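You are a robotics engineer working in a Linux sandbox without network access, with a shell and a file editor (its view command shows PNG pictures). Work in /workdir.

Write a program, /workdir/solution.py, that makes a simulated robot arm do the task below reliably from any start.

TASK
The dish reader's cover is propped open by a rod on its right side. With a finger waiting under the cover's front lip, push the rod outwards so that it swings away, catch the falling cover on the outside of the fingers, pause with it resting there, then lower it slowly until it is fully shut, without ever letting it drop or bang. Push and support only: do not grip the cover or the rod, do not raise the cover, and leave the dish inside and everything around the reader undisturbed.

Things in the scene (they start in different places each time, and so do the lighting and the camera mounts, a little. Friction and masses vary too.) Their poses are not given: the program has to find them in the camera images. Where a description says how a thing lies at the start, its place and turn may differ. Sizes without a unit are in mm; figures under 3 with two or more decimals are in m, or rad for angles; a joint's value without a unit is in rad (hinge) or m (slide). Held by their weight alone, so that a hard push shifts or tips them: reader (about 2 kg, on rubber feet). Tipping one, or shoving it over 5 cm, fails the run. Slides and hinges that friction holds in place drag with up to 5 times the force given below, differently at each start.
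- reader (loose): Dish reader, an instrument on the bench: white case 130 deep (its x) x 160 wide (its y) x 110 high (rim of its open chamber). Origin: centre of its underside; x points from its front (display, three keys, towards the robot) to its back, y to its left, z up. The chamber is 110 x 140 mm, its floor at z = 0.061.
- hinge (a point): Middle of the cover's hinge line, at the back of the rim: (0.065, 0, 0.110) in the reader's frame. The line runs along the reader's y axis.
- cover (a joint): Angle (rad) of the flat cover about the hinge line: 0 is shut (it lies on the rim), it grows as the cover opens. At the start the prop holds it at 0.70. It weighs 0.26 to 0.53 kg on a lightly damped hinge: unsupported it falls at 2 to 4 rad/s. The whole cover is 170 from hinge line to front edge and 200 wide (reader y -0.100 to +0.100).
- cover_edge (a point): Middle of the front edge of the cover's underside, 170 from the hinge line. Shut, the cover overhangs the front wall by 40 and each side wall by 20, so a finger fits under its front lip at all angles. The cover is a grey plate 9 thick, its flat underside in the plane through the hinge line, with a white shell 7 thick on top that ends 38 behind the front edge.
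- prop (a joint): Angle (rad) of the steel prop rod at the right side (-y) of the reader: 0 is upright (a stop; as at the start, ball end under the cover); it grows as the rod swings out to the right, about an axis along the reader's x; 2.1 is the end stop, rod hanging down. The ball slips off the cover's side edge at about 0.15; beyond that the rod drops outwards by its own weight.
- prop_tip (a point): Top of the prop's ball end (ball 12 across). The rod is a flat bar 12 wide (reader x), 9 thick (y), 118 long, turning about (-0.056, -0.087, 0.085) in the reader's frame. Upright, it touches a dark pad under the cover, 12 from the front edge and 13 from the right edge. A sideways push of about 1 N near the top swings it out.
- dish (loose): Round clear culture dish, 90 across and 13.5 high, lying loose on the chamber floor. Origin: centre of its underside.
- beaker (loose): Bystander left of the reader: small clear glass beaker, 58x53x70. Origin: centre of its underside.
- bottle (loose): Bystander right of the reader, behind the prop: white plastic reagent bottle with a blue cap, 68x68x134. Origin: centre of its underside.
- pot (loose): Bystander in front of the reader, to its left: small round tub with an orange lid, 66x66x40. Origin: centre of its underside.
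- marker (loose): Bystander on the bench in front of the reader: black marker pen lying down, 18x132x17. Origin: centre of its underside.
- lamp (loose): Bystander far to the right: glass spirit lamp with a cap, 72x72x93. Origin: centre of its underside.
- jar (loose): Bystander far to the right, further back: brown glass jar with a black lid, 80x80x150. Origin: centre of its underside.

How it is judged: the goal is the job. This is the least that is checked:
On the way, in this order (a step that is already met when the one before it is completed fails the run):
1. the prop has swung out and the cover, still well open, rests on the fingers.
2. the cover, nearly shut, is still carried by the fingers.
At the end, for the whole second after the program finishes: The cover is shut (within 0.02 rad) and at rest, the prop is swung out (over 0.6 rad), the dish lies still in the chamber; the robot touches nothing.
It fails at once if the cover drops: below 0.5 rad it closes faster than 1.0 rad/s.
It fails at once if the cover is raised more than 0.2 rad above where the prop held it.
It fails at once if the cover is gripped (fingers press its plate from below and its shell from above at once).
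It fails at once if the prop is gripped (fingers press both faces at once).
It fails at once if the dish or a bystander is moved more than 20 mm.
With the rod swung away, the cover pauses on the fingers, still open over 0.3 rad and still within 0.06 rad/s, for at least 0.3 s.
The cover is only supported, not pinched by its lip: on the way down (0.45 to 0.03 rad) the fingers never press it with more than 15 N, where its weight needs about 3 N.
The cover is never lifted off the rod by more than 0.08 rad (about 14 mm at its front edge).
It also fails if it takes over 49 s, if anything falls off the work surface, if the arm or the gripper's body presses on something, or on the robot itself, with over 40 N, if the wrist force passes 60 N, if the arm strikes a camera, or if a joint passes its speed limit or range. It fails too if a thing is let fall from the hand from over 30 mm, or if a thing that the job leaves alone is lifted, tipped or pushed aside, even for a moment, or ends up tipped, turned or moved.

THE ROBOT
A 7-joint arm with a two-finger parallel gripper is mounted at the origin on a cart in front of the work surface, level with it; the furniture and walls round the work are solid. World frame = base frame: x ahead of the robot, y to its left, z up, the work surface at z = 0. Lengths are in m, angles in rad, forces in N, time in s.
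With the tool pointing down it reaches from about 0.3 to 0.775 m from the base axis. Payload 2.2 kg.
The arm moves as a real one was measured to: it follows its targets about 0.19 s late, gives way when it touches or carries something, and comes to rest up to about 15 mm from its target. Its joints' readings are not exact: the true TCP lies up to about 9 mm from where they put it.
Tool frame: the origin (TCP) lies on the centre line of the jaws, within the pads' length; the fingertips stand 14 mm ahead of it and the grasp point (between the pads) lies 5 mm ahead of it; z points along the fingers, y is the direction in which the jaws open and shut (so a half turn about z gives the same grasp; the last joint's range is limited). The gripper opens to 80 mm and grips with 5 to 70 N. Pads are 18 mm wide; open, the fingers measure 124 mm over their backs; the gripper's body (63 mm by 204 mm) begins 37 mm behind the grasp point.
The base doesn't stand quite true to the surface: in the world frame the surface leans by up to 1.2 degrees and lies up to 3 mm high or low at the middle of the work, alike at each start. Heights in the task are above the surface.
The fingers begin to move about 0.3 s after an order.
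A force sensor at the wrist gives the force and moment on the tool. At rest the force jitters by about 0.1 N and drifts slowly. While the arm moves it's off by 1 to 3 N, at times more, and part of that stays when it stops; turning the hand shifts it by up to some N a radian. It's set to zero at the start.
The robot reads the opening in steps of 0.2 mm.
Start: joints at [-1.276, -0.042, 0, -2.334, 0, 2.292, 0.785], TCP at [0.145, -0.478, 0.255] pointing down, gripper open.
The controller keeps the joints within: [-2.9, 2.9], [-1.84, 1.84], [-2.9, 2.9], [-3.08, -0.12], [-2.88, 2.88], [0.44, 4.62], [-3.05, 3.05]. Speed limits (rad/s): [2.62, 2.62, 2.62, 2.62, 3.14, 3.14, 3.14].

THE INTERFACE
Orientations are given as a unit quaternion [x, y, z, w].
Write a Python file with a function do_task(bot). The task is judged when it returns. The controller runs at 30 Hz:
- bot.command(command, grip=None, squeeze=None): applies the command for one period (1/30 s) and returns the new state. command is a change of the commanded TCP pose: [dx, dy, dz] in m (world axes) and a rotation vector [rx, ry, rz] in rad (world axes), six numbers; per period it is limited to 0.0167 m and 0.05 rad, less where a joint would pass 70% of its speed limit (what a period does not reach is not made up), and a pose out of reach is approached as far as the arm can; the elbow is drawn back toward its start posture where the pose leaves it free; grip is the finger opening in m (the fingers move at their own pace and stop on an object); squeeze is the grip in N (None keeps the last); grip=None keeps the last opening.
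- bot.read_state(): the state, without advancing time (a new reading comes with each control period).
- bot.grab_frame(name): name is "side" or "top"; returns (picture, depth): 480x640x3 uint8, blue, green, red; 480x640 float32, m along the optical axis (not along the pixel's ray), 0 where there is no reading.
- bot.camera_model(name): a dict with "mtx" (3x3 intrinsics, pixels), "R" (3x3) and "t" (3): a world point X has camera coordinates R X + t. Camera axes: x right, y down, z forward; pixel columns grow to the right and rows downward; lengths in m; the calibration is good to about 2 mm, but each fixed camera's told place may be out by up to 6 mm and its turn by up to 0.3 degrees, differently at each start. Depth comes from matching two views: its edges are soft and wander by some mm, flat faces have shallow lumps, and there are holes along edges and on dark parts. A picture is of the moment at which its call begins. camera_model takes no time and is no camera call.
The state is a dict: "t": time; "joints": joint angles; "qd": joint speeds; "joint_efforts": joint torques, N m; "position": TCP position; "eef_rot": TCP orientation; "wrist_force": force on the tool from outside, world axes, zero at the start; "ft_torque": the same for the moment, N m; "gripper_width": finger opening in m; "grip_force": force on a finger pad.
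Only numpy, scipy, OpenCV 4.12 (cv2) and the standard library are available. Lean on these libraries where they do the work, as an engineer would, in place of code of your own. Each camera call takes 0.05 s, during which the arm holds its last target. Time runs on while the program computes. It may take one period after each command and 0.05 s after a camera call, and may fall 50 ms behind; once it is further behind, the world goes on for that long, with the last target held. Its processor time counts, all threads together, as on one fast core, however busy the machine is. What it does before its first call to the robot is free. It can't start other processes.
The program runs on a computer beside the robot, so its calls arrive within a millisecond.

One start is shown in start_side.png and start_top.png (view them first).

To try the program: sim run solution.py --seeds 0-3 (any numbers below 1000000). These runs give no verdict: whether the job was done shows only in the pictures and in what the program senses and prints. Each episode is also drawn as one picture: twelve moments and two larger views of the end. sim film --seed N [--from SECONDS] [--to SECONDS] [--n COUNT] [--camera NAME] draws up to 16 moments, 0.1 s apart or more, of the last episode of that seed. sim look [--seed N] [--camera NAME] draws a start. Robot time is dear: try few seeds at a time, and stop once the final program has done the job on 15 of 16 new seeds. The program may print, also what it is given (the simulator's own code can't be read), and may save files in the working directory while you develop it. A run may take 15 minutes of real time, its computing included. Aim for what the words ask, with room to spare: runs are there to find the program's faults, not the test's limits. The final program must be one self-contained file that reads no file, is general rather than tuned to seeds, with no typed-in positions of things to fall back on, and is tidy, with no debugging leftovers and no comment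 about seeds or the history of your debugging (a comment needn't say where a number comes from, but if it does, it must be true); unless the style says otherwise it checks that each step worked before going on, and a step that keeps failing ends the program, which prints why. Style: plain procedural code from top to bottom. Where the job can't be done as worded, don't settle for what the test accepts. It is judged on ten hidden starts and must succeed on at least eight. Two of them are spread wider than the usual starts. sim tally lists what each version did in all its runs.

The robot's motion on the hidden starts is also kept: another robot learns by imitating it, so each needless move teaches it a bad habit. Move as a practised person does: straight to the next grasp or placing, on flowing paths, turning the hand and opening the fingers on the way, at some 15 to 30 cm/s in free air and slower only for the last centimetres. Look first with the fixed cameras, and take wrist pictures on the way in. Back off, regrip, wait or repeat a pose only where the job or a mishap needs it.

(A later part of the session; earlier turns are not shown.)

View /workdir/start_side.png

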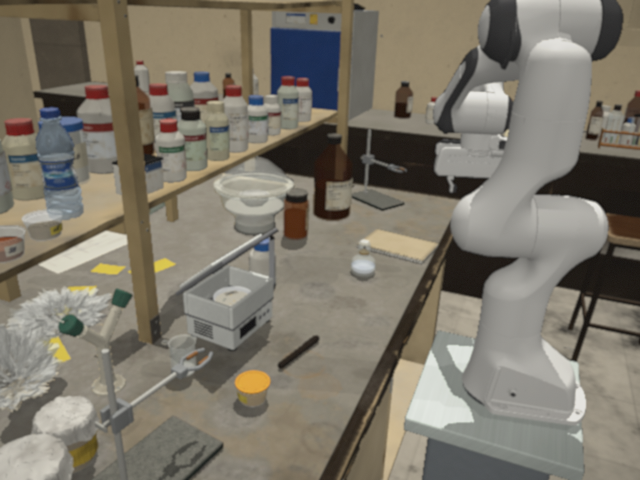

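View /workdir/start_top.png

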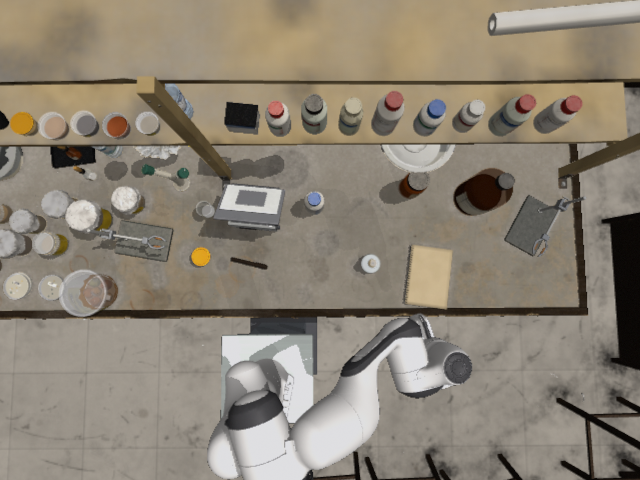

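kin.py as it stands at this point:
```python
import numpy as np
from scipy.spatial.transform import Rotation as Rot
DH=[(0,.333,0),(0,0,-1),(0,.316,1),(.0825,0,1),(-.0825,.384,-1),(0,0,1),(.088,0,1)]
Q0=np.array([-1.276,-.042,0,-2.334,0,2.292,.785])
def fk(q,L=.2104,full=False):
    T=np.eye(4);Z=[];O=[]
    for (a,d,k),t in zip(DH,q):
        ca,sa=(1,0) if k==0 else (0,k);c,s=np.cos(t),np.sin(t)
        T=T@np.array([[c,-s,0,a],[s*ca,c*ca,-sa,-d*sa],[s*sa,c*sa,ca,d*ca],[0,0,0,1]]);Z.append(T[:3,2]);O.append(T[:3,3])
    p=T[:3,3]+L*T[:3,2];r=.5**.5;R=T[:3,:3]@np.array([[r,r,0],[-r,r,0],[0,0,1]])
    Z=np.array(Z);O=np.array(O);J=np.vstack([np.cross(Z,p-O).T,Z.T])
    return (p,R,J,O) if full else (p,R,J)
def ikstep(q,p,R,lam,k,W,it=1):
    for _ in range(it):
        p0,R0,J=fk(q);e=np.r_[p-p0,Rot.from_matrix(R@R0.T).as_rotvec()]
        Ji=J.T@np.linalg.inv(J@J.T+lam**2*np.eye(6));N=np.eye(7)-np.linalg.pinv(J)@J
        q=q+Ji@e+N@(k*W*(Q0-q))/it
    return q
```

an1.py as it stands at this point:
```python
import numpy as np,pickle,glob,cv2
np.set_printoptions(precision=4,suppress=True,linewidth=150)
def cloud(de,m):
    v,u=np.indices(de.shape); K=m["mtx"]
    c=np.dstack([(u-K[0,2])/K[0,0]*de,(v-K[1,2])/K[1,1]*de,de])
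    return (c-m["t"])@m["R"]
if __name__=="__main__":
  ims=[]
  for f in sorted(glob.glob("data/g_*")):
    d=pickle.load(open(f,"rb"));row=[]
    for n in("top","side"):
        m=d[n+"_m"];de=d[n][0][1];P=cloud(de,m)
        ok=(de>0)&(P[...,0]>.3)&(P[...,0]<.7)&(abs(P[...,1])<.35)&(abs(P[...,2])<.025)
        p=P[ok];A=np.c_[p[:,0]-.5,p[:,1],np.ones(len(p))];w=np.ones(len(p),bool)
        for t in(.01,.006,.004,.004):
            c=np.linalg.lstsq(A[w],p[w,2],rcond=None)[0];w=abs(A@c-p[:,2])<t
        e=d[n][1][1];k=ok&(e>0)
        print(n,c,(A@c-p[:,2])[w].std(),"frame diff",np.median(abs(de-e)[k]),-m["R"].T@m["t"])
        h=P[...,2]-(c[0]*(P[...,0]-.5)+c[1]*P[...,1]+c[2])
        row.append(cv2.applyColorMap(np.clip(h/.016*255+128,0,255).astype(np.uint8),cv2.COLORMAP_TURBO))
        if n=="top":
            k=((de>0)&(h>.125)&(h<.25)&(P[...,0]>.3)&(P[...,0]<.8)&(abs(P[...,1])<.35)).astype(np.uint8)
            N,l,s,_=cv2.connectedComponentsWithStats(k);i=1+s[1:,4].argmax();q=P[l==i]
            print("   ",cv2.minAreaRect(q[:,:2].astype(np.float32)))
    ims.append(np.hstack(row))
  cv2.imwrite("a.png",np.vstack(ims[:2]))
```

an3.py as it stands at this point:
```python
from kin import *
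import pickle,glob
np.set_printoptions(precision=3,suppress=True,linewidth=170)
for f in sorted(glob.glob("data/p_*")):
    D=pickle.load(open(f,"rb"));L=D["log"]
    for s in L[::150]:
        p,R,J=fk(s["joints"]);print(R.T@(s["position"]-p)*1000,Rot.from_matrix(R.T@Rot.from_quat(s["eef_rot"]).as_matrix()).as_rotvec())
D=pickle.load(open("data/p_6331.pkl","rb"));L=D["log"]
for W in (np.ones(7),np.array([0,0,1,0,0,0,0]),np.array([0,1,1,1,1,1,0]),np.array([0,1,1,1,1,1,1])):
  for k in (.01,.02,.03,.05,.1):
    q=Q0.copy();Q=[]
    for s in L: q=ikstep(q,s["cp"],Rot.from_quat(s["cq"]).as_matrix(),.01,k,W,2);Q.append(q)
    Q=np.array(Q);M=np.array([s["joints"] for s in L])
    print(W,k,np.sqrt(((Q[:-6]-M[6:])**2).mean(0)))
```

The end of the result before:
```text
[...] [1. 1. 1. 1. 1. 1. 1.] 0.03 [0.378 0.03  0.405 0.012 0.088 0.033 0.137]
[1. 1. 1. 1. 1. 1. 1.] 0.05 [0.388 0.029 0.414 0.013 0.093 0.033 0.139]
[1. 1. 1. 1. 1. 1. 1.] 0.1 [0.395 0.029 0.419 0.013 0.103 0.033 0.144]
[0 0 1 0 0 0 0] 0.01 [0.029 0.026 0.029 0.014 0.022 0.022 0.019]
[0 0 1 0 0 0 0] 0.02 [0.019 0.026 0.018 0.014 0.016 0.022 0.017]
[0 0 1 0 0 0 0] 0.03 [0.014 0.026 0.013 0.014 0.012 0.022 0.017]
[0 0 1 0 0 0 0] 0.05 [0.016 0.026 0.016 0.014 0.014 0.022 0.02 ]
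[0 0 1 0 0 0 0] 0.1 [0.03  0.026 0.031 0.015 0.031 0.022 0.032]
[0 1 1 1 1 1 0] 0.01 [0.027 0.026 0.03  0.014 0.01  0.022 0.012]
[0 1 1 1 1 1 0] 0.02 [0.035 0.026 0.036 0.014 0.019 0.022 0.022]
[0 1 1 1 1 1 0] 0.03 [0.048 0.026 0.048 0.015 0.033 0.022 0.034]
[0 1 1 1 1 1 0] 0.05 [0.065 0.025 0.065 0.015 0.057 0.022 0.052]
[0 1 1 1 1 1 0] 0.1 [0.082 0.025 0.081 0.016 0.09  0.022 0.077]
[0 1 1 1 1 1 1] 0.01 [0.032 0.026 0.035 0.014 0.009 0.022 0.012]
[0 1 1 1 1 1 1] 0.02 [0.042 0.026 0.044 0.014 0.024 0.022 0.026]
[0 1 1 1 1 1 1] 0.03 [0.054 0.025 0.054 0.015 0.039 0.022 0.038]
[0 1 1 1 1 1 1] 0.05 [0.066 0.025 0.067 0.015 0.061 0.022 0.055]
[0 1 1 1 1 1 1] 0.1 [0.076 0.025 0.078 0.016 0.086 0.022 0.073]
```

```bash
cd /workdir; sed -i 's/L=.2104/L=.2056/' kin.py; cat > an3.py <<'E'
from kin import *
import pickle,glob
from scipy.optimize import least_squares
np.set_printoptions(precision=3,suppress=True,linewidth=170)
D=pickle.load(open("data/p_6331.pkl","rb"));L=D["log"];M=np.array([s["joints"] for s in L])
Rs=[Rot.from_quat(s["cq"]).as_matrix() for s in L]
def run(x):
    q=Q0.copy();Q=[]
    for s,R in zip(L,Rs): q=ikstep(q,s["cp"],R,.01,1,x,2);Q.append(q)
    return np.array(Q)
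r=least_squares(lambda x:(run(x)[:-6]-M[6:])[:,[0,2,4,6]].ravel(),[0,0,.03,0,0,0,0],max_nfev=8)
print(r.x,np.sqrt((r.fun**2).mean()))
Q=run(r.x)
for i in list(range(0,100,10))+list(range(100,len(L),8)): print(i,Q[i],Q[i]-M[i])
E
python3 an3.py
```

```text
[ 0.001 -0.052  0.024  0.665  0.067  0.059  0.03 ] 0.009972168322622177
0 [-1.276 -0.04   0.    -2.337  0.     2.292  0.785] [ 0. -0.  0. -0.  0.  0. -0.]
10 [-1.26  -0.073  0.012 -2.369  0.024  2.318  0.765] [ 0.014 -0.033  0.01  -0.032  0.024  0.026 -0.021]
20 [-1.209 -0.159  0.036 -2.457  0.086  2.382  0.716] [ 0.034 -0.091  0.014 -0.088  0.06   0.059 -0.052]
30 [-1.104 -0.293  0.063 -2.593  0.182  2.477  0.659] [ 0.071 -0.125  0.01  -0.121  0.077  0.079 -0.056]
40 [-0.932 -0.446  0.1   -2.749  0.296  2.605  0.627] [ 0.115 -0.135  0.01  -0.131  0.08   0.098 -0.036]
50 [-0.712 -0.543  0.17  -2.874  0.412  2.782  0.638] [ 0.139 -0.091  0.03  -0.104  0.079  0.128 -0.011]
60 [-0.49  -0.497  0.257 -2.924  0.509  3.035  0.658] [ 0.134  0.016  0.038 -0.042  0.062  0.168  0.009]
70 [-0.282 -0.314  0.259 -2.897  0.526  3.331  0.654] [ 0.126  0.137 -0.017  0.025  0.006  0.198  0.004]
80 [-0.146 -0.111  0.177 -2.843  0.369  3.581  0.705] [ 0.056  0.155 -0.05   0.059 -0.117  0.158  0.048]
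90 [-0.135  0.048  0.148 -2.782  0.223  3.745  0.723] [ 0.003  0.119 -0.019  0.059 -0.085  0.114  0.018]
100 [-0.136  0.134  0.122 -2.742  0.14   3.825  0.723] [-0.     0.064 -0.012  0.039 -0.048  0.067  0.012]
108 [-0.127  0.142  0.11  -2.737  0.13   3.832  0.725] [ 0.008  0.018 -0.007  0.015 -0.015  0.033  0.015]
116 [-0.117  0.141  0.099 -2.738  0.128  3.832  0.728] [ 0.006  0.011 -0.006  0.01  -0.013  0.03   0.017]
124 [-0.108  0.141  0.09  -2.738  0.126  3.832  0.73 ] [ 0.004  0.011 -0.004  0.01  -0.014  0.029  0.019]
132 [-0.1    0.141  0.081 -2.738  0.124  3.832  0.732] [ 0.003  0.011 -0.002  0.01  -0.013  0.029  0.018]
140 [-0.093  0.156  0.073 -2.726  0.122  3.835  0.733] [ 0.     0.026 -0.001  0.022 -0.014  0.032  0.018]
148 [-0.087  0.196  0.063 -2.693  0.118  3.842  0.734] [ 0.     0.051 -0.002  0.04  -0.014  0.039  0.017]
156 [-0.08   0.21   0.055 -2.681  0.115  3.844  0.737] [ 0.002  0.029 -0.001  0.023 -0.012  0.035  0.017]
164 [-0.073  0.21   0.047 -2.681  0.113  3.844  0.739] [ 0.002  0.013 -0.001  0.011 -0.012  0.031  0.017]
172 [-0.067  0.21   0.041 -2.681  0.111  3.844  0.741] [ 0.001  0.013 -0.001  0.011 -0.012  0.03   0.017]
180 [-0.061  0.208  0.035 -2.682  0.11   3.842  0.743] [ 0.001  0.011 -0.     0.011 -0.012  0.028  0.017]
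188 [-0.056  0.2    0.03  -2.683  0.11   3.835  0.744] [ 0.001  0.003 -0.     0.009 -0.011  0.022  0.017]
196 [-0.052  0.19   0.025 -2.684  0.11   3.827  0.744] [ 0.001 -0.007  0.     0.005 -0.011  0.014  0.016]
204 [-0.048  0.181  0.021 -2.686  0.111  3.819  0.744] [ 0.    -0.016  0.001  0.001 -0.011  0.006  0.016]
212 [-0.044  0.176  0.018 -2.686  0.111  3.815  0.744] [-0.    -0.02   0.001 -0.001 -0.01   0.001  0.016]
220 [-0.042  0.176  0.015 -2.687  0.11   3.815  0.745] [-0.001 -0.018  0.001 -0.001 -0.011  0.001  0.016]
228 [-0.039  0.176  0.013 -2.687  0.109  3.815  0.746] [-0.001 -0.018  0.002 -0.001 -0.012  0.001  0.017]
236 [-0.037  0.176  0.01  -2.687  0.109  3.815  0.746] [-0.002 -0.018  0.003 -0.001 -0.012  0.001  0.016]
244 [-0.035  0.176  0.008 -2.687  0.108  3.815  0.747] [-0.002 -0.018  0.002 -0.002 -0.012  0.001  0.016]
252 [-0.034  0.176  0.006 -2.687  0.108  3.814  0.748] [-0.002 -0.018  0.003 -0.002 -0.012  0.001  0.016]
260 [-0.032  0.176  0.005 -2.687  0.108  3.814  0.748] [-0.003 -0.018  0.003 -0.002 -0.012  0.001  0.016]
268 [-0.031  0.176  0.003 -2.687  0.107  3.814  0.748] [-0.003 -0.018  0.003 -0.002 -0.012  0.001  0.016]
276 [-0.03   0.176  0.002 -2.687  0.107  3.815  0.749] [-0.004 -0.017  0.004 -0.002 -0.012  0.002  0.016]
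284 [-0.029  0.187  0.001 -2.689  0.105  3.828  0.751] [-0.004 -0.006  0.004 -0.004 -0.013  0.015  0.018]
292 [-0.029  0.211  0.001 -2.693  0.1    3.856  0.756] [-0.004  0.018  0.004 -0.007 -0.015  0.043  0.02 ]
300 [-0.03   0.246  0.    -2.697  0.095  3.895  0.762] [-0.004  0.037  0.005 -0.004 -0.015  0.064  0.021]
308 [-0.03   0.29   0.    -2.701  0.09   3.942  0.769] [-0.005  0.043  0.005 -0.001 -0.015  0.069  0.02 ]
316 [-0.03   0.341 -0.    -2.702  0.085  3.994  0.775] [-0.005  0.048  0.005  0.001 -0.015  0.071  0.02 ]
324 [-0.03   0.395 -0.001 -2.7    0.081  4.045  0.781] [-0.005  0.051  0.004  0.004 -0.014  0.072  0.018]
332 [-0.029  0.448 -0.002 -2.696  0.078  4.094  0.786] [-0.004  0.052  0.004  0.008 -0.013  0.069  0.017]
340 [-0.028  0.496 -0.003 -2.69   0.076  4.137  0.791] [-0.003  0.05   0.003  0.014 -0.013  0.064  0.016]
348 [-0.027  0.536 -0.004 -2.683  0.074  4.17   0.795] [-0.003  0.047  0.003  0.02  -0.012  0.056  0.014]
356 [-0.025  0.563 -0.005 -2.679  0.073  4.192  0.798] [-0.004  0.037  0.003  0.02  -0.012  0.048  0.013]
364 [-0.023  0.573 -0.007 -2.677  0.072  4.199  0.8  ] [-0.004  0.023  0.003  0.016 -0.012  0.038  0.012]
372 [-0.022  0.573 -0.009 -2.677  0.071  4.199  0.801] [-0.004  0.015  0.004  0.013 -0.012  0.033  0.011]
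380 [-0.02   0.573 -0.01  -2.677  0.071  4.199  0.802] [-0.004  0.015  0.004  0.012 -0.012  0.033  0.011]
```

```bash
cd /workdir; cat > an4.py <<'E'
from kin import *
from an1 import cloud
import pickle,glob,cv2
np.set_printoptions(precision=1,suppress=True,linewidth=200)
rows=[]
for f in sorted(glob.glob("data/p_*")):
    D=pickle.load(open(f,"rb"));m=D["top_m"];row=[]
    allp=[]
    for S in D["shots"][1:5]:
        R=Rot.from_quat(S["s"]["eef_rot"]).as_matrix();P=(cloud(S["top"][1],m)-S["s"]["position"])@R*1000
        k=(S["top"][1]>0)&(abs(P[...,0])<70)&(abs(P[...,1])<130)&(P[...,2]>-150)&(P[...,2]<25);allp.append(P[k])
    p=np.vstack(allp);print(R)
    for z in range(-25,-125,-6):
        print(z,np.array([np.median(q[:,0]) if len(q:=p[(abs(p[:,2]-z)<3)&(abs(p[:,1]-y)<7)])>3 else np.nan for y in range(-105,106,15)]))
    for S in D["shots"][3:5]:
        R=Rot.from_quat(S["s"]["eef_rot"]).as_matrix()
        z,y=np.mgrid[30:-130:-.4,130:-130:-.4];X=np.dstack([0*z+18,-y,z])/1000@R.T+S["s"]["position"]
        u=(X@m["R"].T+m["t"])@m["mtx"].T;u=(u[...,:2]/u[...,2:]).astype(np.float32)
        im=cv2.remap(S["top"][0],u,None,cv2.INTER_LINEAR);im[75::50,::4]=(0,0,255);im[::4,25::50]=(0,0,255);row.append(im)
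    rows.append(np.hstack(row))
cv2.imwrite("a.png",np.vstack(rows))
rows=[]
for f in sorted(glob.glob("data/g_*")):
    d=pickle.load(open(f,"rb"));m=d["top_m"];im,de=d["top"][0];P=cloud(de,m);h=P[...,2]
    k=((de>0)&(h>.13)&(h<.25)&(P[...,0]>.3)&(P[...,0]<.8)&(abs(P[...,1])<.35)).astype(np.uint8)
    N,l,s,_=cv2.connectedComponentsWithStats(k);i=1+s[1:,4].argmax();q=P[l==i]
    c,wh,a=cv2.minAreaRect(q[:,:2].astype(np.float32));yaw=np.radians((a+45)%90-45)
    R=(Rot.from_euler("z",yaw)*Rot.from_euler("y",.7)).as_matrix();o=np.array([*c,.18]);qq=(q-o)@R;off=np.median(qq[:,2])
    print(np.array([np.median(qq[abs(qq[:,0]-x)<.005,2])-off for x in np.arange(-.09,.07,.01)])*1000)
    x,y=np.mgrid[110:-110:-.5,130:-130:-.5];X=np.dstack([x/1e3,y/1e3,0*x+off])@R.T+o
    u=(X@m["R"].T+m["t"])@m["mtx"].T;u=(u[...,:2]/u[...,2:]).astype(np.float32)
    im=cv2.remap(im,u,None,cv2.INTER_LINEAR);im[20::40,::4]=(0,0,255);im[::4,20::40]=(0,0,255);rows.append(im)
cv2.imwrite("b.png",np.vstack([np.hstack(rows[:3]),np.hstack(rows[3:])]))
E
python3 an4.py
```

View /workdir/a.png

View /workdir/b.png

```text
[[ 0.6  0.1  0.8]
 [-0.  -1.   0.1]
 [ 0.8 -0.1 -0.6]]
-25 [ nan -2.4  nan  1.1  4.   2.3  3.5  nan  6.3  0.9  3.5 -2.9  nan  nan  nan]
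-31 [ nan -1.5  5.3  0.1  3.8  4.2  9.6  nan  7.1  1.5  3.9  1.9  2.4  1.8  nan]
-37 [ nan  8.1 10.7 11.6 12.3  9.9 12.1 10.6 12.9  9.9 10.7  nan  8.3  nan  nan]
-43 [ nan 10.8 14.7 13.6 13.2 15.4 15.6 14.7 15.  12.9 11.5 10.5 11.6  7.9  nan]
-49 [ nan 14.4 16.4 15.3 16.1 16.6 17.9 16.5 16.2 14.3 14.3 12.9 13.8  7.2  nan]
-55 [ nan 14.9 17.5 15.  15.9 17.6 18.7 18.3 16.9 15.9 13.8 13.4 15.3 13.3  nan]
-61 [ nan 15.3 17.4 14.8 16.2 18.2 18.6 17.8 16.1 15.7 13.5 13.5 15.8 14.6  nan]
-67 [-22.8  17.2  17.7  14.3  15.3  17.4  18.9  19.   16.5  14.1  13.1  13.8  14.5  11.8   nan]
-73 [-25.3  16.1  17.1  14.9  15.4  16.5  19.1  19.2  17.2  14.1  11.6  12.8  15.1  15.    nan]
-79 [ nan 17.3 17.8 14.2 14.2 15.8 21.1 22.1 19.6 13.2 11.9 12.2 16.  15.   nan]
-85 [ nan 15.8 18.2 14.8 14.8 16.9 24.5 27.5 24.1 16.2 14.4 14.  18.9 17.4  nan]
-91 [-15.1  15.6  18.5  16.3  16.4  19.7  27.9  30.2  25.7  19.2  17.4  18.1  19.7  13.8   nan]
-97 [ nan 12.5 18.3 15.2 17.1 21.  33.  33.6 30.  24.2 20.6 21.3 22.4 14.6  nan]
-103 [ nan  8.1 16.  14.1 14.5 21.5 35.5 38.7 34.7 26.8 25.  25.1 24.3  1.7  nan]
-109 [ nan  4.8  9.8  8.7  9.8 24.7 37.5 41.2 38.6 31.2 28.4 27.8 26.2  6.8  nan]
-115 [ nan  2.7  4.5  5.   5.5 27.7 39.9 43.6 41.2 34.9 30.3 29.4 26.9  0.7  nan]
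-121 [ nan  nan  nan  5.1  6.9 28.  40.  43.8 41.9 36.1 32.4 31.5 27.6  6.1  nan]
[[ 0.6 -0.1  0.8]
 [-0.1 -1.  -0.1]
 [ 0.8  0.  -0.6]]
-25 [  nan   nan   nan   nan -10.9   nan  -8.3   nan  -4.5   nan   nan   nan -10.8   nan   nan]
-31 [  nan   nan  -5.8  -1.2  -7.3  -8.6  -5.8  -5.8   2.1  -2.5  -7.9  -6.2  -4.7 -15.4   nan]
-37 [-8.7 -3.  -2.1  0.5 -2.3  nan -2.3 -1.5  4.8 -0.6 -1.2 -3.4  nan -7.5  nan]
-43 [  nan   3.8   6.3   6.2   4.3  -2.1   2.5   2.4   8.    5.2   3.5   3.6   5.2 -13.3   nan]
-49 [-4.7  7.8 11.2  7.8  8.3  3.8  6.2  6.7  9.1 10.2  7.8  7.8  7.8 -5.9  nan]
-55 [ nan 10.8 11.7 11.  10.7  7.8  8.4  8.9 12.4 12.9 10.4  9.7 12.1  4.2  nan]
-61 [ nan 11.9 11.5 12.3 11.3  9.7 10.4 11.4 13.1 12.2 11.5 10.9 11.9 11.4  nan]
-67 [ nan 11.7 11.1 11.4 11.9 11.3 11.  12.  12.1 12.6 11.8 10.6 11.8 11.7  nan]
-73 [-29.9  12.2  11.4  10.7  11.6  11.7  10.8  11.7  12.2  11.2  11.4  10.4  11.8  11.6   nan]
-79 [ nan 11.5 11.9  9.9 11.7 11.9 12.5 11.3 11.6 10.3 11.5 10.2 11.5 12.3  nan]
-85 [ nan 10.8 12.4 11.  11.6 12.5 14.4 14.8 12.  10.5 10.6 10.3 12.3 11.4  nan]
-91 [-14.9   7.6  12.8  12.1  13.6  14.3  17.2  18.2  14.8  11.6  11.6  12.2  12.6  13.2   nan]
-97 [-17.    7.9  12.9  13.   14.6  17.   21.9  21.9  17.9  14.6  14.1  13.9  14.6   8.7   nan]
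-103 [ nan  4.3 11.3 12.6 15.  19.3 27.7 27.2 22.5 17.9 17.8 16.7 16.2  7.1  nan]
-109 [-9.7 -0.1  5.2  5.6 12.7 24.3 28.  32.  27.  21.6 20.6 20.5 17.3  6.4  nan]
-115 [ nan -3.2 -1.4  0.2 10.7 24.9 35.5 34.4 31.5 25.9 22.7 22.5 18.7  6.   nan]
-121 [ nan -3.4 -1.4 -1.7  7.9 27.8 36.5 37.1 33.8 27.5 24.9 23.9 20.   8.1  nan]
[ nan -6.2 -5.7 -5.3 -4.2 -0.8  0.5  1.1  0.7  1.1  1.6  2.7  3.3  3.7  3.6  3. ]
[ nan -6.2 -7.9 -5.9 -4.6 -1.7  0.8  1.1  2.1  1.7  2.7  1.9  2.1  2.3  2.9  2.2]
[  nan -11.   -8.9  -7.3  -6.9  -2.9   0.    1.6   3.5   3.8   3.3   3.    3.4   3.    2.    1.1]
[ nan -7.9 -8.  -6.5 -5.6 -1.4  1.2  2.3  2.3  2.5  2.6  2.5  2.4  2.3  2.1  2.9]
[ nan  nan -7.5 -6.2 -5.4 -3.2 -0.2  0.7  2.5  3.3  4.2  3.8  3.4  2.9  2.3  1.1]
[ nan  nan -5.8 -7.3 -5.3 -2.8  0.8  1.9  3.   2.5  2.4  2.5  2.4  3.4  3.1  2.5]
numpy/_core/fromnumeric.py:3860: RuntimeWarning: Mean of empty slice.
  return _methods._mean(a, axis=axis, dtype=dtype,
numpy/_core/_methods.py:144: RuntimeWarning: invalid value encountered in scalar divide
  ret = ret.dtype.type(ret / rcount)
```

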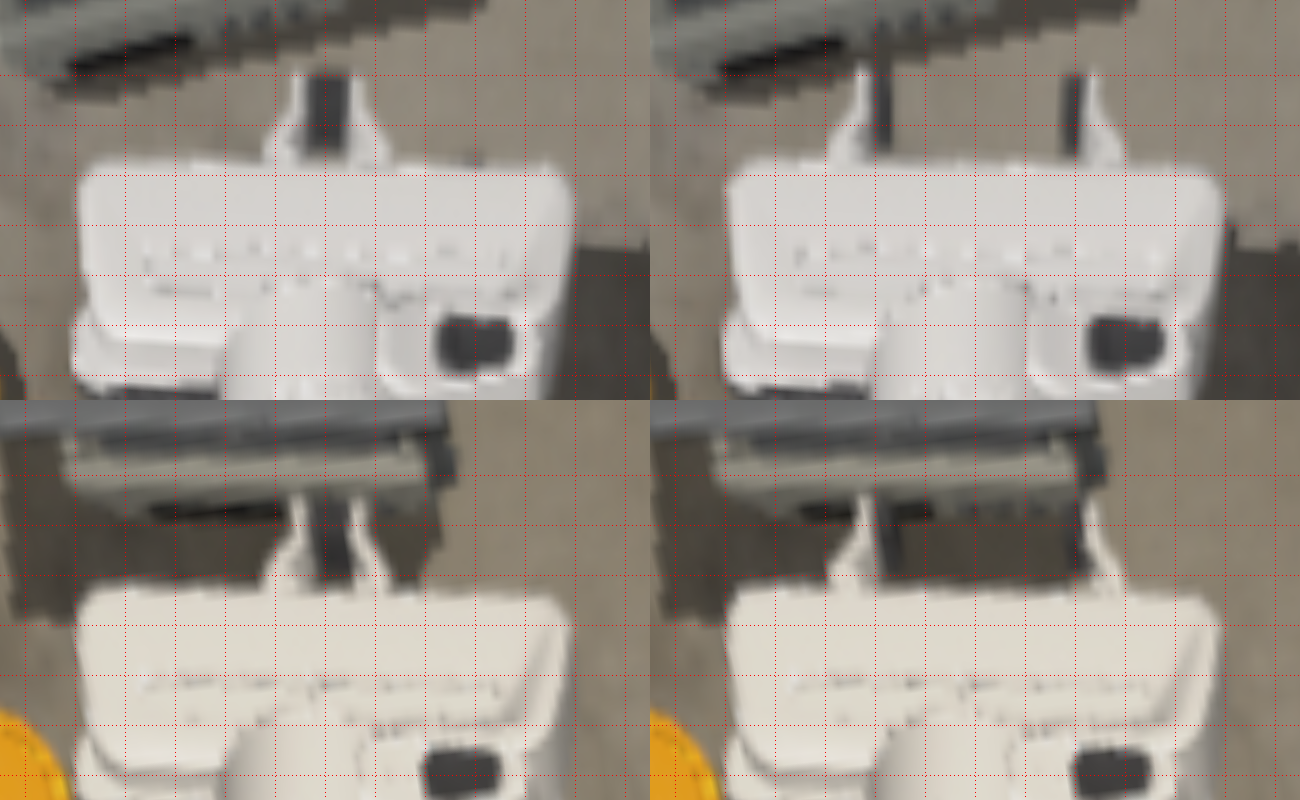

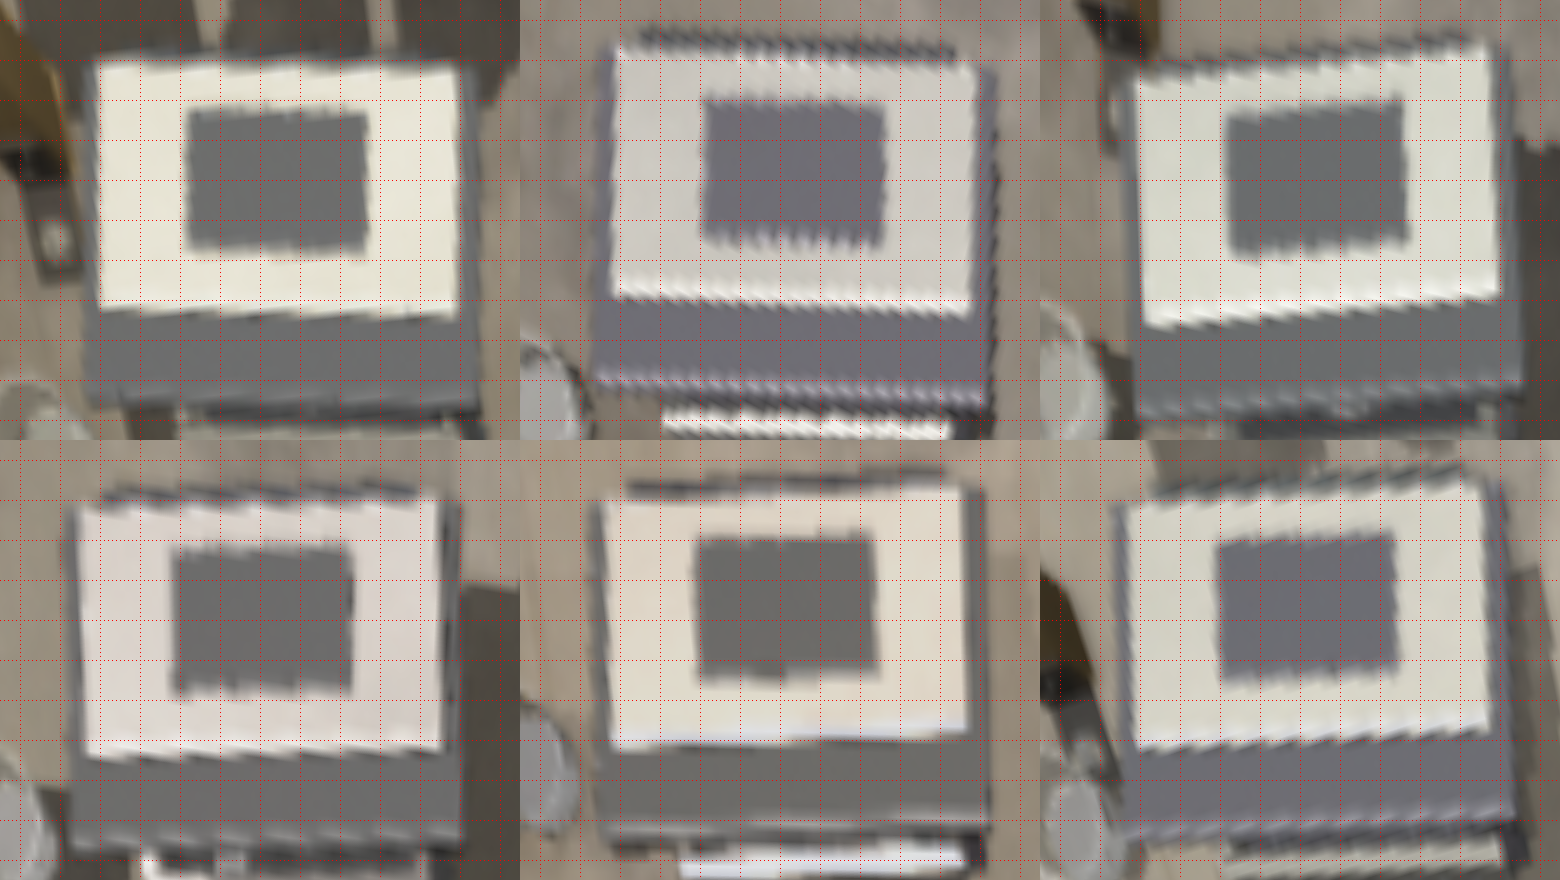

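```bash
cd /workdir; cat > an5.py <<'E'
from kin import *
import pickle,glob
from scipy.optimize import least_squares
np.set_printoptions(precision=4,suppress=True,linewidth=170)
D=pickle.load(open("data/p_6331.pkl","rb"));L=D["log"];M=np.array([s["joints"] for s in L]);T=np.array([s["t"] for s in L])
q=Q0.copy();Q=[]
for s in L: q=ikstep(q,s["cp"],Rot.from_quat(s["cq"]).as_matrix(),.01,1,np.array([0,0,.024,0,.03,0,0]),3);Q.append(q)
Q=np.array(Q)
tt=np.arange(T[0],T[-1],1/150)
def sim(x,j):
    c=np.interp(tt-x[0],T-1/60,Q[:,j]);q=M[0,j];o=[]
    for v in c:
        e=v-q-x[3]*(j in(1,3,5));q+=np.sign(e)*max(abs(e)-x[2],0)/x[1]/150;o.append(q)
    return np.interp(T,tt,o)-M[:,j]
for j in range(7):
    r=least_squares(sim,[.08,.1,.01,0],args=(j,),x_scale=[.01,.01,.001,.001],diff_step=None);print(j,r.x,r.fun.std(),abs(r.fun).max())
E
python3 an5.py
cat > an6.py <<'E'
from kin import *
import itertools
np.set_printoptions(precision=2,suppress=True,linewidth=190)
def hand(yaw,ph): return (Rot.from_euler("ZYX",[yaw,ph-np.pi/2,np.pi])).as_matrix()
ss=lambda t:(lambda t:t*t*(3-2*t))(np.clip(t,0,1))
p0,R0,_=fk(Q0);W=np.array([0,0,.024,0,.03,0,0])
for PH in (.6,.7):
 print(PH)
 for x,y,yaw in itertools.product((.51,.67),(-.09,.06),(-.45,0,.45)):
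    Rr=Rot.from_euler("z",yaw);o=np.array([x,y,0]);g=o+Rr.apply([-.065,-.058,.2]);f=Rr.apply([1,0,-.3])
    p1=p0+(g-.2*f-p0)*.5+[.03,-.02,.02];p2=g-.16*f
    q=Q0.copy();Q=[]
    az0=np.arctan2(p0[1],p0[0]);azg=np.arctan2(g[1],g[0])
    for i in range(1,121):
        u=ss(i/120);p=(1-u)**3*p0+3*u*(1-u)**2*p1+3*u*u*(1-u)*p2+u**3*g
        w=ss(u/.85)
        R=hand(az0+(yaw-az0)*w,np.pi/2+(PH-np.pi/2)*ss(u/.7))
        q=ikstep(q,p,R,.01,1,W,2);Q.append(q)
    for i in range(45): q=ikstep(q,p,R,.01,1,W,1);Q.append(q)
    qa=q
    for a in np.linspace(.7,-.05,120):
        p=g+Rr.apply([-.17*(np.cos(a)-np.cos(.7)),0,.17*(np.sin(a)-np.sin(.7))]);q=ikstep(q,p,R,.01,1,W,1);Q.append(q)
    Q=np.array(Q);print(x,y,yaw,"v%.2f"%(abs(np.diff(Q,axis=0)).max()*30),"q3max %.2f q4min %.2f"%(abs(Q[:,2]).max(),Q[:,3].min()),qa,q,fk(q,full=True)[3][5])
E
python3 an6.py
```

```text
0 [ 0.115   0.108  -0.0146  0.    ] 0.05015913951148597 0.17843318133066755
1 [ 0.1246  0.1339  0.0164 -0.0052] 0.004371861639018849 0.009382609887667231
2 [-1.2822  6.0256 -0.4439  0.    ] 0.017921548044563265 0.05467681986504119
3 [0.1886 0.119  0.0048 0.0031] 0.003919857581463084 0.011237179298480005
4 [0.3046 0.0067 0.0041 0.    ] 0.03188414620066309 0.1594334024766504
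5 [ 0.0916  0.1123  0.0366 -0.0046] 0.00346009509867818 0.01197002803597913
6 [0.1953 0.5103 0.0066 0.    ] 0.01916059308909601 0.08446050699345342
0.6
0.51 -0.09 -0.45 v1.60 q3max 0.71 q4min -3.35 [-0.3   0.2   0.23 -2.93  0.4   4.12  0.73] [-0.09  0.75  0.02 -2.83  0.31  4.53  0.93] [ 0.19 -0.01  0.13]
0.51 -0.09 0 v1.79 q3max 2.01 q4min -3.20 [ 1.3  -0.89 -1.69 -2.86  0.3   3.89 -0.39] [ 1.25 -1.52 -2.01 -2.83  0.2   4.12 -1.  ] [ 0.25 -0.06  0.21]
0.51 -0.09 0.45 v2.56 q3max 1.97 q4min -2.87 [ 1.13 -0.93 -1.66 -2.67  0.31  3.22 -0.78] [ 1.19 -1.17 -1.97 -2.64  0.26  3.32 -1.08] [ 0.26 -0.18  0.22]
0.51 0.06 -0.45 v1.38 q3max 2.00 q4min -3.47 [-1.25 -0.96  1.58 -2.98 -0.27  3.63  2.18] [-1.27 -1.38  2.   -2.93 -0.26  3.78  2.73] [0.22 0.05 0.22]
0.51 0.06 0 v1.95 q3max 0.34 q4min -3.42 [ 0.06  0.19 -0.05 -2.94  0.    4.11  0.8 ] [ 0.02  0.75 -0.01 -2.83  0.01  4.56  0.8 ] [0.19 0.   0.13]
0.51 0.06 0.45 v1.82 q3max 1.97 q4min -3.18 [ 1.47 -0.95 -1.65 -2.83  0.3   3.66 -0.57] [ 1.46 -1.4  -1.97 -2.8   0.28  3.83 -1.08] [ 0.26 -0.03  0.22]
0.67 -0.09 -0.45 v1.93 q3max 1.95 q4min -3.02 [-2.16 -0.94  1.83 -2.44 -0.49  3.82  2.08] [-2.03 -1.66  1.84 -2.42 -0.41  4.09  2.69] [ 0.38 -0.1   0.22]
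0.67 -0.09 0 v2.93 q3max 1.10 q4min -2.92 [-0.3   0.47 -0.12 -2.33 -0.6   3.83  1.08] [-0.47  0.76  0.06 -2.34 -0.41  4.06  0.76] [ 0.35 -0.15  0.13]
0.67 -0.09 0.45 v4.41 q3max 0.43 q4min -2.66 [-0.54  0.39  0.22 -2.04  1.64  2.58 -1.45] [-0.8   0.64  0.43 -2.03  1.76  2.63 -1.81] [ 0.47 -0.2   0.26]
0.67 0.06 -0.45 v1.57 q3max 1.94 q4min -3.10 [-1.75 -0.92  1.81 -2.48 -0.33  3.52  2.14] [-1.71 -1.34  1.94 -2.47 -0.36  3.68  2.57] [0.37 0.05 0.21]
0.67 0.06 0 v1.49 q3max 0.32 q4min -3.08 [-0.09  0.41  0.11 -2.46  0.05  3.84  0.71] [-0.02  0.74  0.02 -2.43  0.01  4.14  0.77] [0.35 0.   0.13]
0.67 0.06 0.45 v4.12 q3max 1.94 q4min -2.89 [ 1.93 -0.91 -1.9  -2.31  0.35  3.48 -0.53] [ 1.86 -1.34 -1.94 -2.31  0.39  3.65 -0.97] [ 0.42 -0.03  0.21]
0.7
0.51 -0.09 -0.45 v1.27 q3max 0.73 q4min -3.34 [-0.33  0.11  0.27 -2.93  0.45  3.93  0.69] [-0.08  0.65  0.01 -2.87  0.3   4.37  0.92] [ 0.19 -0.01  0.15]
0.51 -0.09 0 v1.52 q3max 1.99 q4min -3.18 [ 1.28 -0.67 -1.66 -2.86  0.3   3.75 -0.2 ] [ 1.36 -1.31 -1.99 -2.82  0.28  4.08 -0.81] [ 0.25 -0.06  0.22]
0.51 -0.09 0.45 v2.19 q3max 1.98 q4min -2.83 [ 1.15 -0.79 -1.64 -2.66  0.34  3.17 -0.71] [ 1.26 -1.04 -1.98 -2.64  0.26  3.32 -0.97] [ 0.27 -0.17  0.23]
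0.51 0.06 -0.45 v1.28 q3max 1.98 q4min -3.42 [-1.22 -0.77  1.51 -2.97 -0.24  3.53  2.  ] [-1.37 -1.21  1.98 -2.93 -0.28  3.79  2.56] [0.22 0.04 0.23]
0.51 0.06 0 v1.52 q3max 0.29 q4min -3.40 [ 0.08  0.1  -0.07 -2.95  0.    3.92  0.79] [ 0.02  0.65 -0.01 -2.87  0.    4.39  0.8 ] [0.19 0.   0.15]
0.51 0.06 0.45 v1.66 q3max 1.96 q4min -3.15 [ 1.46 -0.76 -1.62 -2.82  0.3   3.56 -0.42] [ 1.56 -1.22 -1.96 -2.8   0.31  3.81 -0.91] [ 0.27 -0.02  0.22]
0.67 -0.09 -0.45 v1.70 q3max 2.02 q4min -3.00 [-2.23 -0.71  1.92 -2.43 -0.54  3.66  1.92] [-2.12 -1.4   1.89 -2.41 -0.51  4.01  2.49] [ 0.38 -0.11  0.22]
0.67 -0.09 0 v3.18 q3max 2.10 q4min -2.90 [ 1.89 -0.72 -1.99 -2.33  0.59  3.63 -0.37] [ 1.74 -1.44 -1.87 -2.32  0.56  4.02 -0.97] [ 0.42 -0.06  0.23]
0.67 -0.09 0.45 v3.59 q3max 0.55 q4min -2.64 [-0.57  0.39  0.28 -2.03  1.46  2.67 -1.29] [-0.87  0.66  0.55 -2.02  1.61  2.79 -1.69] [ 0.48 -0.19  0.27]
0.67 0.06 -0.45 v1.39 q3max 1.99 q4min -3.07 [-1.8  -0.74  1.86 -2.47 -0.32  3.42  1.98] [-1.8  -1.15  1.99 -2.47 -0.38  3.63  2.41] [0.37 0.04 0.22]
0.67 0.06 0 v1.29 q3max 0.22 q4min -3.05 [-0.05  0.36  0.07 -2.45  0.05  3.68  0.73] [-0.01  0.67  0.01 -2.45  0.01  3.99  0.78] [0.35 0.   0.15]
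0.67 0.06 0.45 v4.03 q3max 2.03 q4min -2.85 [ 2.01 -0.74 -1.99 -2.3   0.34  3.38 -0.38] [ 1.96 -1.13 -2.03 -2.31  0.4   3.59 -0.79] [ 0.42 -0.03  0.21]
/workdir/an5.py:13: RuntimeWarning: overflow encountered in scalar divide
  e=v-q-x[3]*(j in(1,3,5));q+=np.sign(e)*max(abs(e)-x[2],0)/x[1]/150;o.append(q)
```

```bash
cd /workdir; cat > an7.py <<'E'
from kin import *
import pickle,glob
from scipy.optimize import least_squares
np.set_printoptions(precision=3,suppress=True,linewidth=170)
VM=np.array([2.62]*4+[3.14]*3)*.7/30
Ds=[pickle.load(open(f,"rb"))["log"] for f in sorted(glob.glob("data/p_*"))]
for L in Ds:
    for s in L: s["R"]=Rot.from_quat(s["cq"]).as_matrix()
def ctl(L,W,lam):
    q=L[0]["joints"].copy();Q=[];pp,Rp,_=fk(q)
    for s in L:
        p,R,J=fk(q);pt=p+s["cp"]-pp;Rt=s["R"]@Rp.T@R;pp=s["cp"];Rp=s["R"]
        qn=ikstep(q,pt,Rt,lam,1,W,3);d=qn-q;q=q+d/max(1,(abs(d)/VM).max());Q.append(q)
    return np.array(Q)
def plant(L,Q,d,T0=.11,tau=.115):
    T=np.array([s["t"] for s in L]);tt=np.arange(T[0],T[-1],1/60)
    C=np.array([np.interp(tt-T0,T-1/60,Q[:,j]) for j in range(7)]).T;q=Q[0].copy();o=[]
    for c in C:
        e=c-q;q=q+np.sign(e)*np.maximum(abs(e)-d,0)/tau/60;o.append(q)
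    o=np.array(o);return np.array([np.interp(T,tt,o[:,j]) for j in range(7)]).T
d0=np.array([.005,.015,.005,.009,.012,.03,.017])
def res(x): return np.concatenate([(plant(L,ctl(L,x[:7],x[7]),d0)-np.array([s["joints"] for s in L])).ravel() for L in Ds])
if __name__=="__main__":
    r=least_squares(res,[0,.01,.02,.01,.02,.01,.01,.02],max_nfev=15,x_scale=.01);print(r.x,r.fun.std())
    print(r.fun.reshape(-1,7)[::20])
E
time python3 an7.py
```

```text
[ 0.001  0.032  0.025  0.568  0.064  0.059 -0.002  0.018] 0.008988520295076003
[[ 0.    -0.     0.    -0.     0.     0.    -0.   ]
 [-0.003 -0.022 -0.005 -0.024  0.01  -0.008 -0.006]
 [ 0.004 -0.03  -0.015 -0.03   0.002 -0.007 -0.004]
 [ 0.004 -0.01  -0.013 -0.008  0.006 -0.015 -0.011]
 [ 0.006  0.006 -0.006  0.015  0.03  -0.028 -0.026]
 [ 0.01  -0.019 -0.004  0.002  0.01  -0.003 -0.017]
 [ 0.013 -0.01  -0.006  0.002 -0.001 -0.001  0.001]
 [ 0.012 -0.008 -0.003  0.007  0.001 -0.001  0.001]
 [ 0.014 -0.009 -0.008  0.     0.003 -0.007  0.   ]
 [ 0.018 -0.006 -0.011 -0.    -0.001 -0.006  0.006]
 [-0.003 -0.001  0.008 -0.003 -0.001 -0.006  0.009]
 [-0.01  -0.001  0.011 -0.003 -0.003 -0.006  0.009]
 [-0.009 -0.001  0.011 -0.003 -0.004 -0.006  0.01 ]
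 [-0.009 -0.001  0.011 -0.003 -0.005 -0.006  0.009]
 [-0.008 -0.002  0.011 -0.003 -0.005 -0.006  0.009]
 [ 0.017 -0.01  -0.011  0.007  0.001  0.004  0.008]
 [ 0.011 -0.034 -0.008  0.013  0.004  0.008 -0.016]
 [ 0.008 -0.03  -0.005  0.015 -0.     0.009 -0.011]
 [ 0.012 -0.019 -0.008  0.015 -0.007  0.007  0.002]
 [ 0.012 -0.012 -0.009  0.014 -0.008  0.001  0.003]
 [-0.002 -0.013 -0.003 -0.016  0.009 -0.005 -0.004]
 [ 0.001 -0.032 -0.011 -0.033  0.006 -0.008 -0.006]
 [ 0.    -0.02  -0.012 -0.02   0.005 -0.012 -0.007]
 [ 0.001  0.024 -0.013  0.015 -0.006 -0.007 -0.007]
 [-0.001  0.012  0.001  0.013  0.007 -0.003 -0.005]
 [ 0.001 -0.005  0.001  0.001 -0.    -0.001 -0.001]
 [-0.001 -0.004  0.002  0.001 -0.001 -0.001  0.002]
 [-0.001  0.006  0.001  0.008 -0.001  0.004  0.001]
 [ 0.    -0.002 -0.     0.002 -0.001  0.     0.002]
 [ 0.001 -0.002 -0.    -0.001 -0.001  0.     0.002]
 [ 0.    -0.003  0.    -0.005 -0.001  0.     0.001]
 [-0.001 -0.003  0.001 -0.005 -0.001  0.     0.001]
 [-0.001 -0.003  0.001 -0.005 -0.001  0.     0.001]
 [-0.002 -0.003  0.002 -0.005 -0.001  0.     0.001]
 [-0.002 -0.004  0.002 -0.002 -0.002  0.004  0.002]
 [-0.002 -0.003  0.002  0.01  -0.001  0.004  0.001]
 [-0.    -0.001 -0.     0.011 -0.002  0.004  0.001]
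 [ 0.002  0.004 -0.003  0.008 -0.002  0.002  0.001]
 [ 0.004  0.    -0.005  0.003 -0.003  0.002  0.003]]

real	0m57.782s
user	0m59.430s
sys	0m0.107s
```

```bash
cd /workdir; cat > an8.py <<'E'
from kin import *
import itertools
np.set_printoptions(precision=2,suppress=True,linewidth=190)
def hand(yaw,ph): return (Rot.from_euler("ZYX",[yaw,ph-np.pi/2,np.pi])).as_matrix()
W=np.array([0,.032,.025,.03,.064,.059,0])
rng=np.random.default_rng(0)
for PH in (.45,.62):
 print(PH)
 for (x,y),yaw in itertools.product(((.53,-.03),(.64,-.03)),(-.4,-.2,0,.2,.4)):
    Rr=Rot.from_euler("z",yaw);o=np.array([x,y,0]);g=o+Rr.apply([-.065,-.058,.2]);R=hand(yaw,PH);S=[]
    for q in ([0,.2,0,-2.6,0,3.9,.8],[0,0,0,-2.3,1.5,2.6,-.8],[0,0,0,-2.3,-1.5,2.6,2.3],[1.3,-.5,-1.5,-2.6,.3,3.6,0],[0,0,0,-2.3,2.5,2.6,-1.8]):
        q=np.array(q,float)
        for i in range(15): q=ikstep(q,g,R,.15,0,W)
        for i in range(150): q=ikstep(q,g,R,.02,4,W)
        if not any(abs(q-s).max()<.1 for s in S): S.append(q)
    print(x,yaw,*S)
E
python3 an8.py
```

```text
0.45
0.53 -0.4 [ 0.91  0.5  -0.81 -2.9   0.35  4.2   1.2 ] [-1.24 -1.61  1.87 -2.73  2.68  2.57 -0.15] [ 0.13 -0.14 -0.21 -2.76 -2.63  2.49  3.62] [ 2.41 -0.55 -2.31 -2.81  0.55  4.5   0.44] [-0.36 -0.14  0.3  -2.75  3.64  2.52 -2.58]
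0.53 -0.2 [-0.04  0.36 -0.09 -2.87  0.06  4.35  0.82] [-0.53 -0.12  0.39 -2.72  3.2   2.56 -2.34] [ 0.19 -0.12 -0.36 -2.72 -3.05  2.55  3.83] [ 2.02 -0.67 -2.11 -2.84  0.24  4.42  0.2 ]
0.53 0 [-0.79  0.41  0.45 -2.83 -0.27  4.26  0.58] [-0.4  -0.08  0.19 -2.68  2.78  2.53 -2.14] [ 1.05 -1.46 -1.78 -2.69 -2.78  2.53  2.05] [ 1.66 -0.86 -1.94 -2.85  0.04  4.2  -0.11]
0.53 0.2 [-1.61  0.79  1.13 -2.8  -0.33  3.92  0.02] [-0.31 -0.03  0.02 -2.64  2.4   2.46 -1.96] [ 1.42 -1.03 -1.84 -2.82 -0.02  3.88 -0.38]
0.53 0.4 [-1.83  1.05  1.29 -2.74 -0.26  3.55 -0.34] [-0.39  0.03  0.02 -2.58  2.07  2.36 -1.84] [ 1.28 -1.13 -1.77 -2.75  0.04  3.54 -0.62]
0.64 -0.4 [ 0.81  0.61 -0.77 -2.57  0.34  3.99  1.18] [-0.3   0.14  0.23 -2.41 -2.56  2.55  3.55] [ 2.5  -0.66 -2.35 -2.46  0.61  4.33  0.26] [ 0.27  0.15 -0.33 -2.4   3.7   2.59 -2.65]
0.64 -0.2 [ 0.06  0.46 -0.15 -2.55  0.1   4.12  0.85] [ 1.42  1.15 -1.38 -2.41  2.79  2.5  -0.92] [-1.53  0.69  1.33 -2.42 -2.78  2.47  3.  ] [ 2.2  -0.74 -2.18 -2.51  0.34  4.24  0.11]
0.64 0 [-0.57  0.5   0.35 -2.51 -0.2   4.07  0.64] [ 0.57  0.24 -0.72 -2.34  2.77  2.59 -1.95] [-1.72  1.37  1.38 -2.36 -2.74  2.54  2.18] [ 1.93 -0.88 -2.03 -2.52  0.14  4.06 -0.1 ]
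0.64 0.2 [-1.23  0.77  0.94 -2.46 -0.34  3.83  0.22] [-0.03  0.22 -0.18 -2.3   2.42  2.54 -1.88] [ 1.73 -1.03 -1.91 -2.48  0.05  3.8  -0.34]
0.64 0.4 [-1.5   1.07  1.2  -2.4  -0.23  3.5  -0.25] [-0.44  0.28  0.17 -2.23  2.07  2.48 -1.77] [ 1.62 -1.14 -1.84 -2.41  0.08  3.5  -0.57]
0.62
0.53 -0.4 [ 0.65  0.23 -0.55 -2.9   0.46  3.99  0.89] [ 0.56 -0.17 -0.71 -2.69 -2.49  2.68  3.39] [ 2.32 -0.37 -2.18 -2.83  0.69  4.19  0.43] [-1.32 -1.35  1.74 -2.72  2.43  2.58 -0.23]
0.53 -0.2 [-0.06  0.19 -0.07 -2.9   0.07  4.04  0.8 ] [-1.44 -1.01  1.6  -2.72  2.56  2.51 -0.85] [ 1.13 -0.86 -1.55 -2.72 -2.55  2.49  2.61] [ 1.97 -0.43 -2.02 -2.87  0.37  4.11  0.31]
0.53 0 [-0.7   0.23  0.36 -2.85 -0.31  3.99  0.72] [-0.6  -0.07  0.43 -2.59  2.69  2.77 -2.01] [ 1.1  -1.25 -1.7  -2.67 -2.49  2.55  2.03] [ 1.64 -0.57 -1.87 -2.86  0.15  3.96  0.09]
0.53 0.2 [-1.62  0.56  1.18 -2.8  -0.31  3.74  0.22] [-0.3  -0.03  0.07 -2.58  2.28  2.68 -1.8 ] [ 1.42 -0.75 -1.77 -2.82  0.06  3.72 -0.18]
0.53 0.4 [-1.81  0.82  1.34 -2.73 -0.22  3.45 -0.17] [-0.3   0.01  0.   -2.54  1.93  2.55 -1.66] [ 1.31 -0.87 -1.72 -2.73  0.09  3.45 -0.45]
0.64 -0.4 [ 0.8   0.46 -0.77 -2.58  0.32  3.77  1.07] [-0.66  0.17  0.54 -2.35 -2.38  2.74  3.3 ] [ 2.51 -0.52 -2.33 -2.45  0.8   4.07  0.19] [ 1.5   1.3  -1.38 -2.37  2.35  2.66 -0.25]
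0.64 -0.2 [ 0.06  0.35 -0.15 -2.57  0.1   3.86  0.82] [ 1.38  1.01 -1.38 -2.37  2.48  2.58 -0.78] [-1.56  0.75  1.35 -2.37 -2.48  2.56  2.68] [ 2.25 -0.55 -2.21 -2.52  0.51  3.97  0.15]
0.64 0 [-0.58  0.39  0.35 -2.53 -0.2   3.82  0.69] [ 1.13  0.57 -1.24 -2.33  2.43  2.6  -1.3 ] [ 1.99 -0.64 -2.07 -2.52  0.29  3.83  0.01]
0.64 0.2 [-1.2   0.61  0.92 -2.47 -0.27  3.64  0.31] [ 0.19  0.24 -0.36 -2.24  2.22  2.71 -1.62] [ 1.8  -0.77 -1.96 -2.47  0.17  3.63 -0.19]
0.64 0.4 [-1.44  0.84  1.17 -2.39 -0.15  3.39 -0.13] [-0.34  0.27  0.13 -2.2   1.88  2.65 -1.55] [ 1.69 -0.87 -1.9  -2.39  0.14  3.39 -0.4 ]
```

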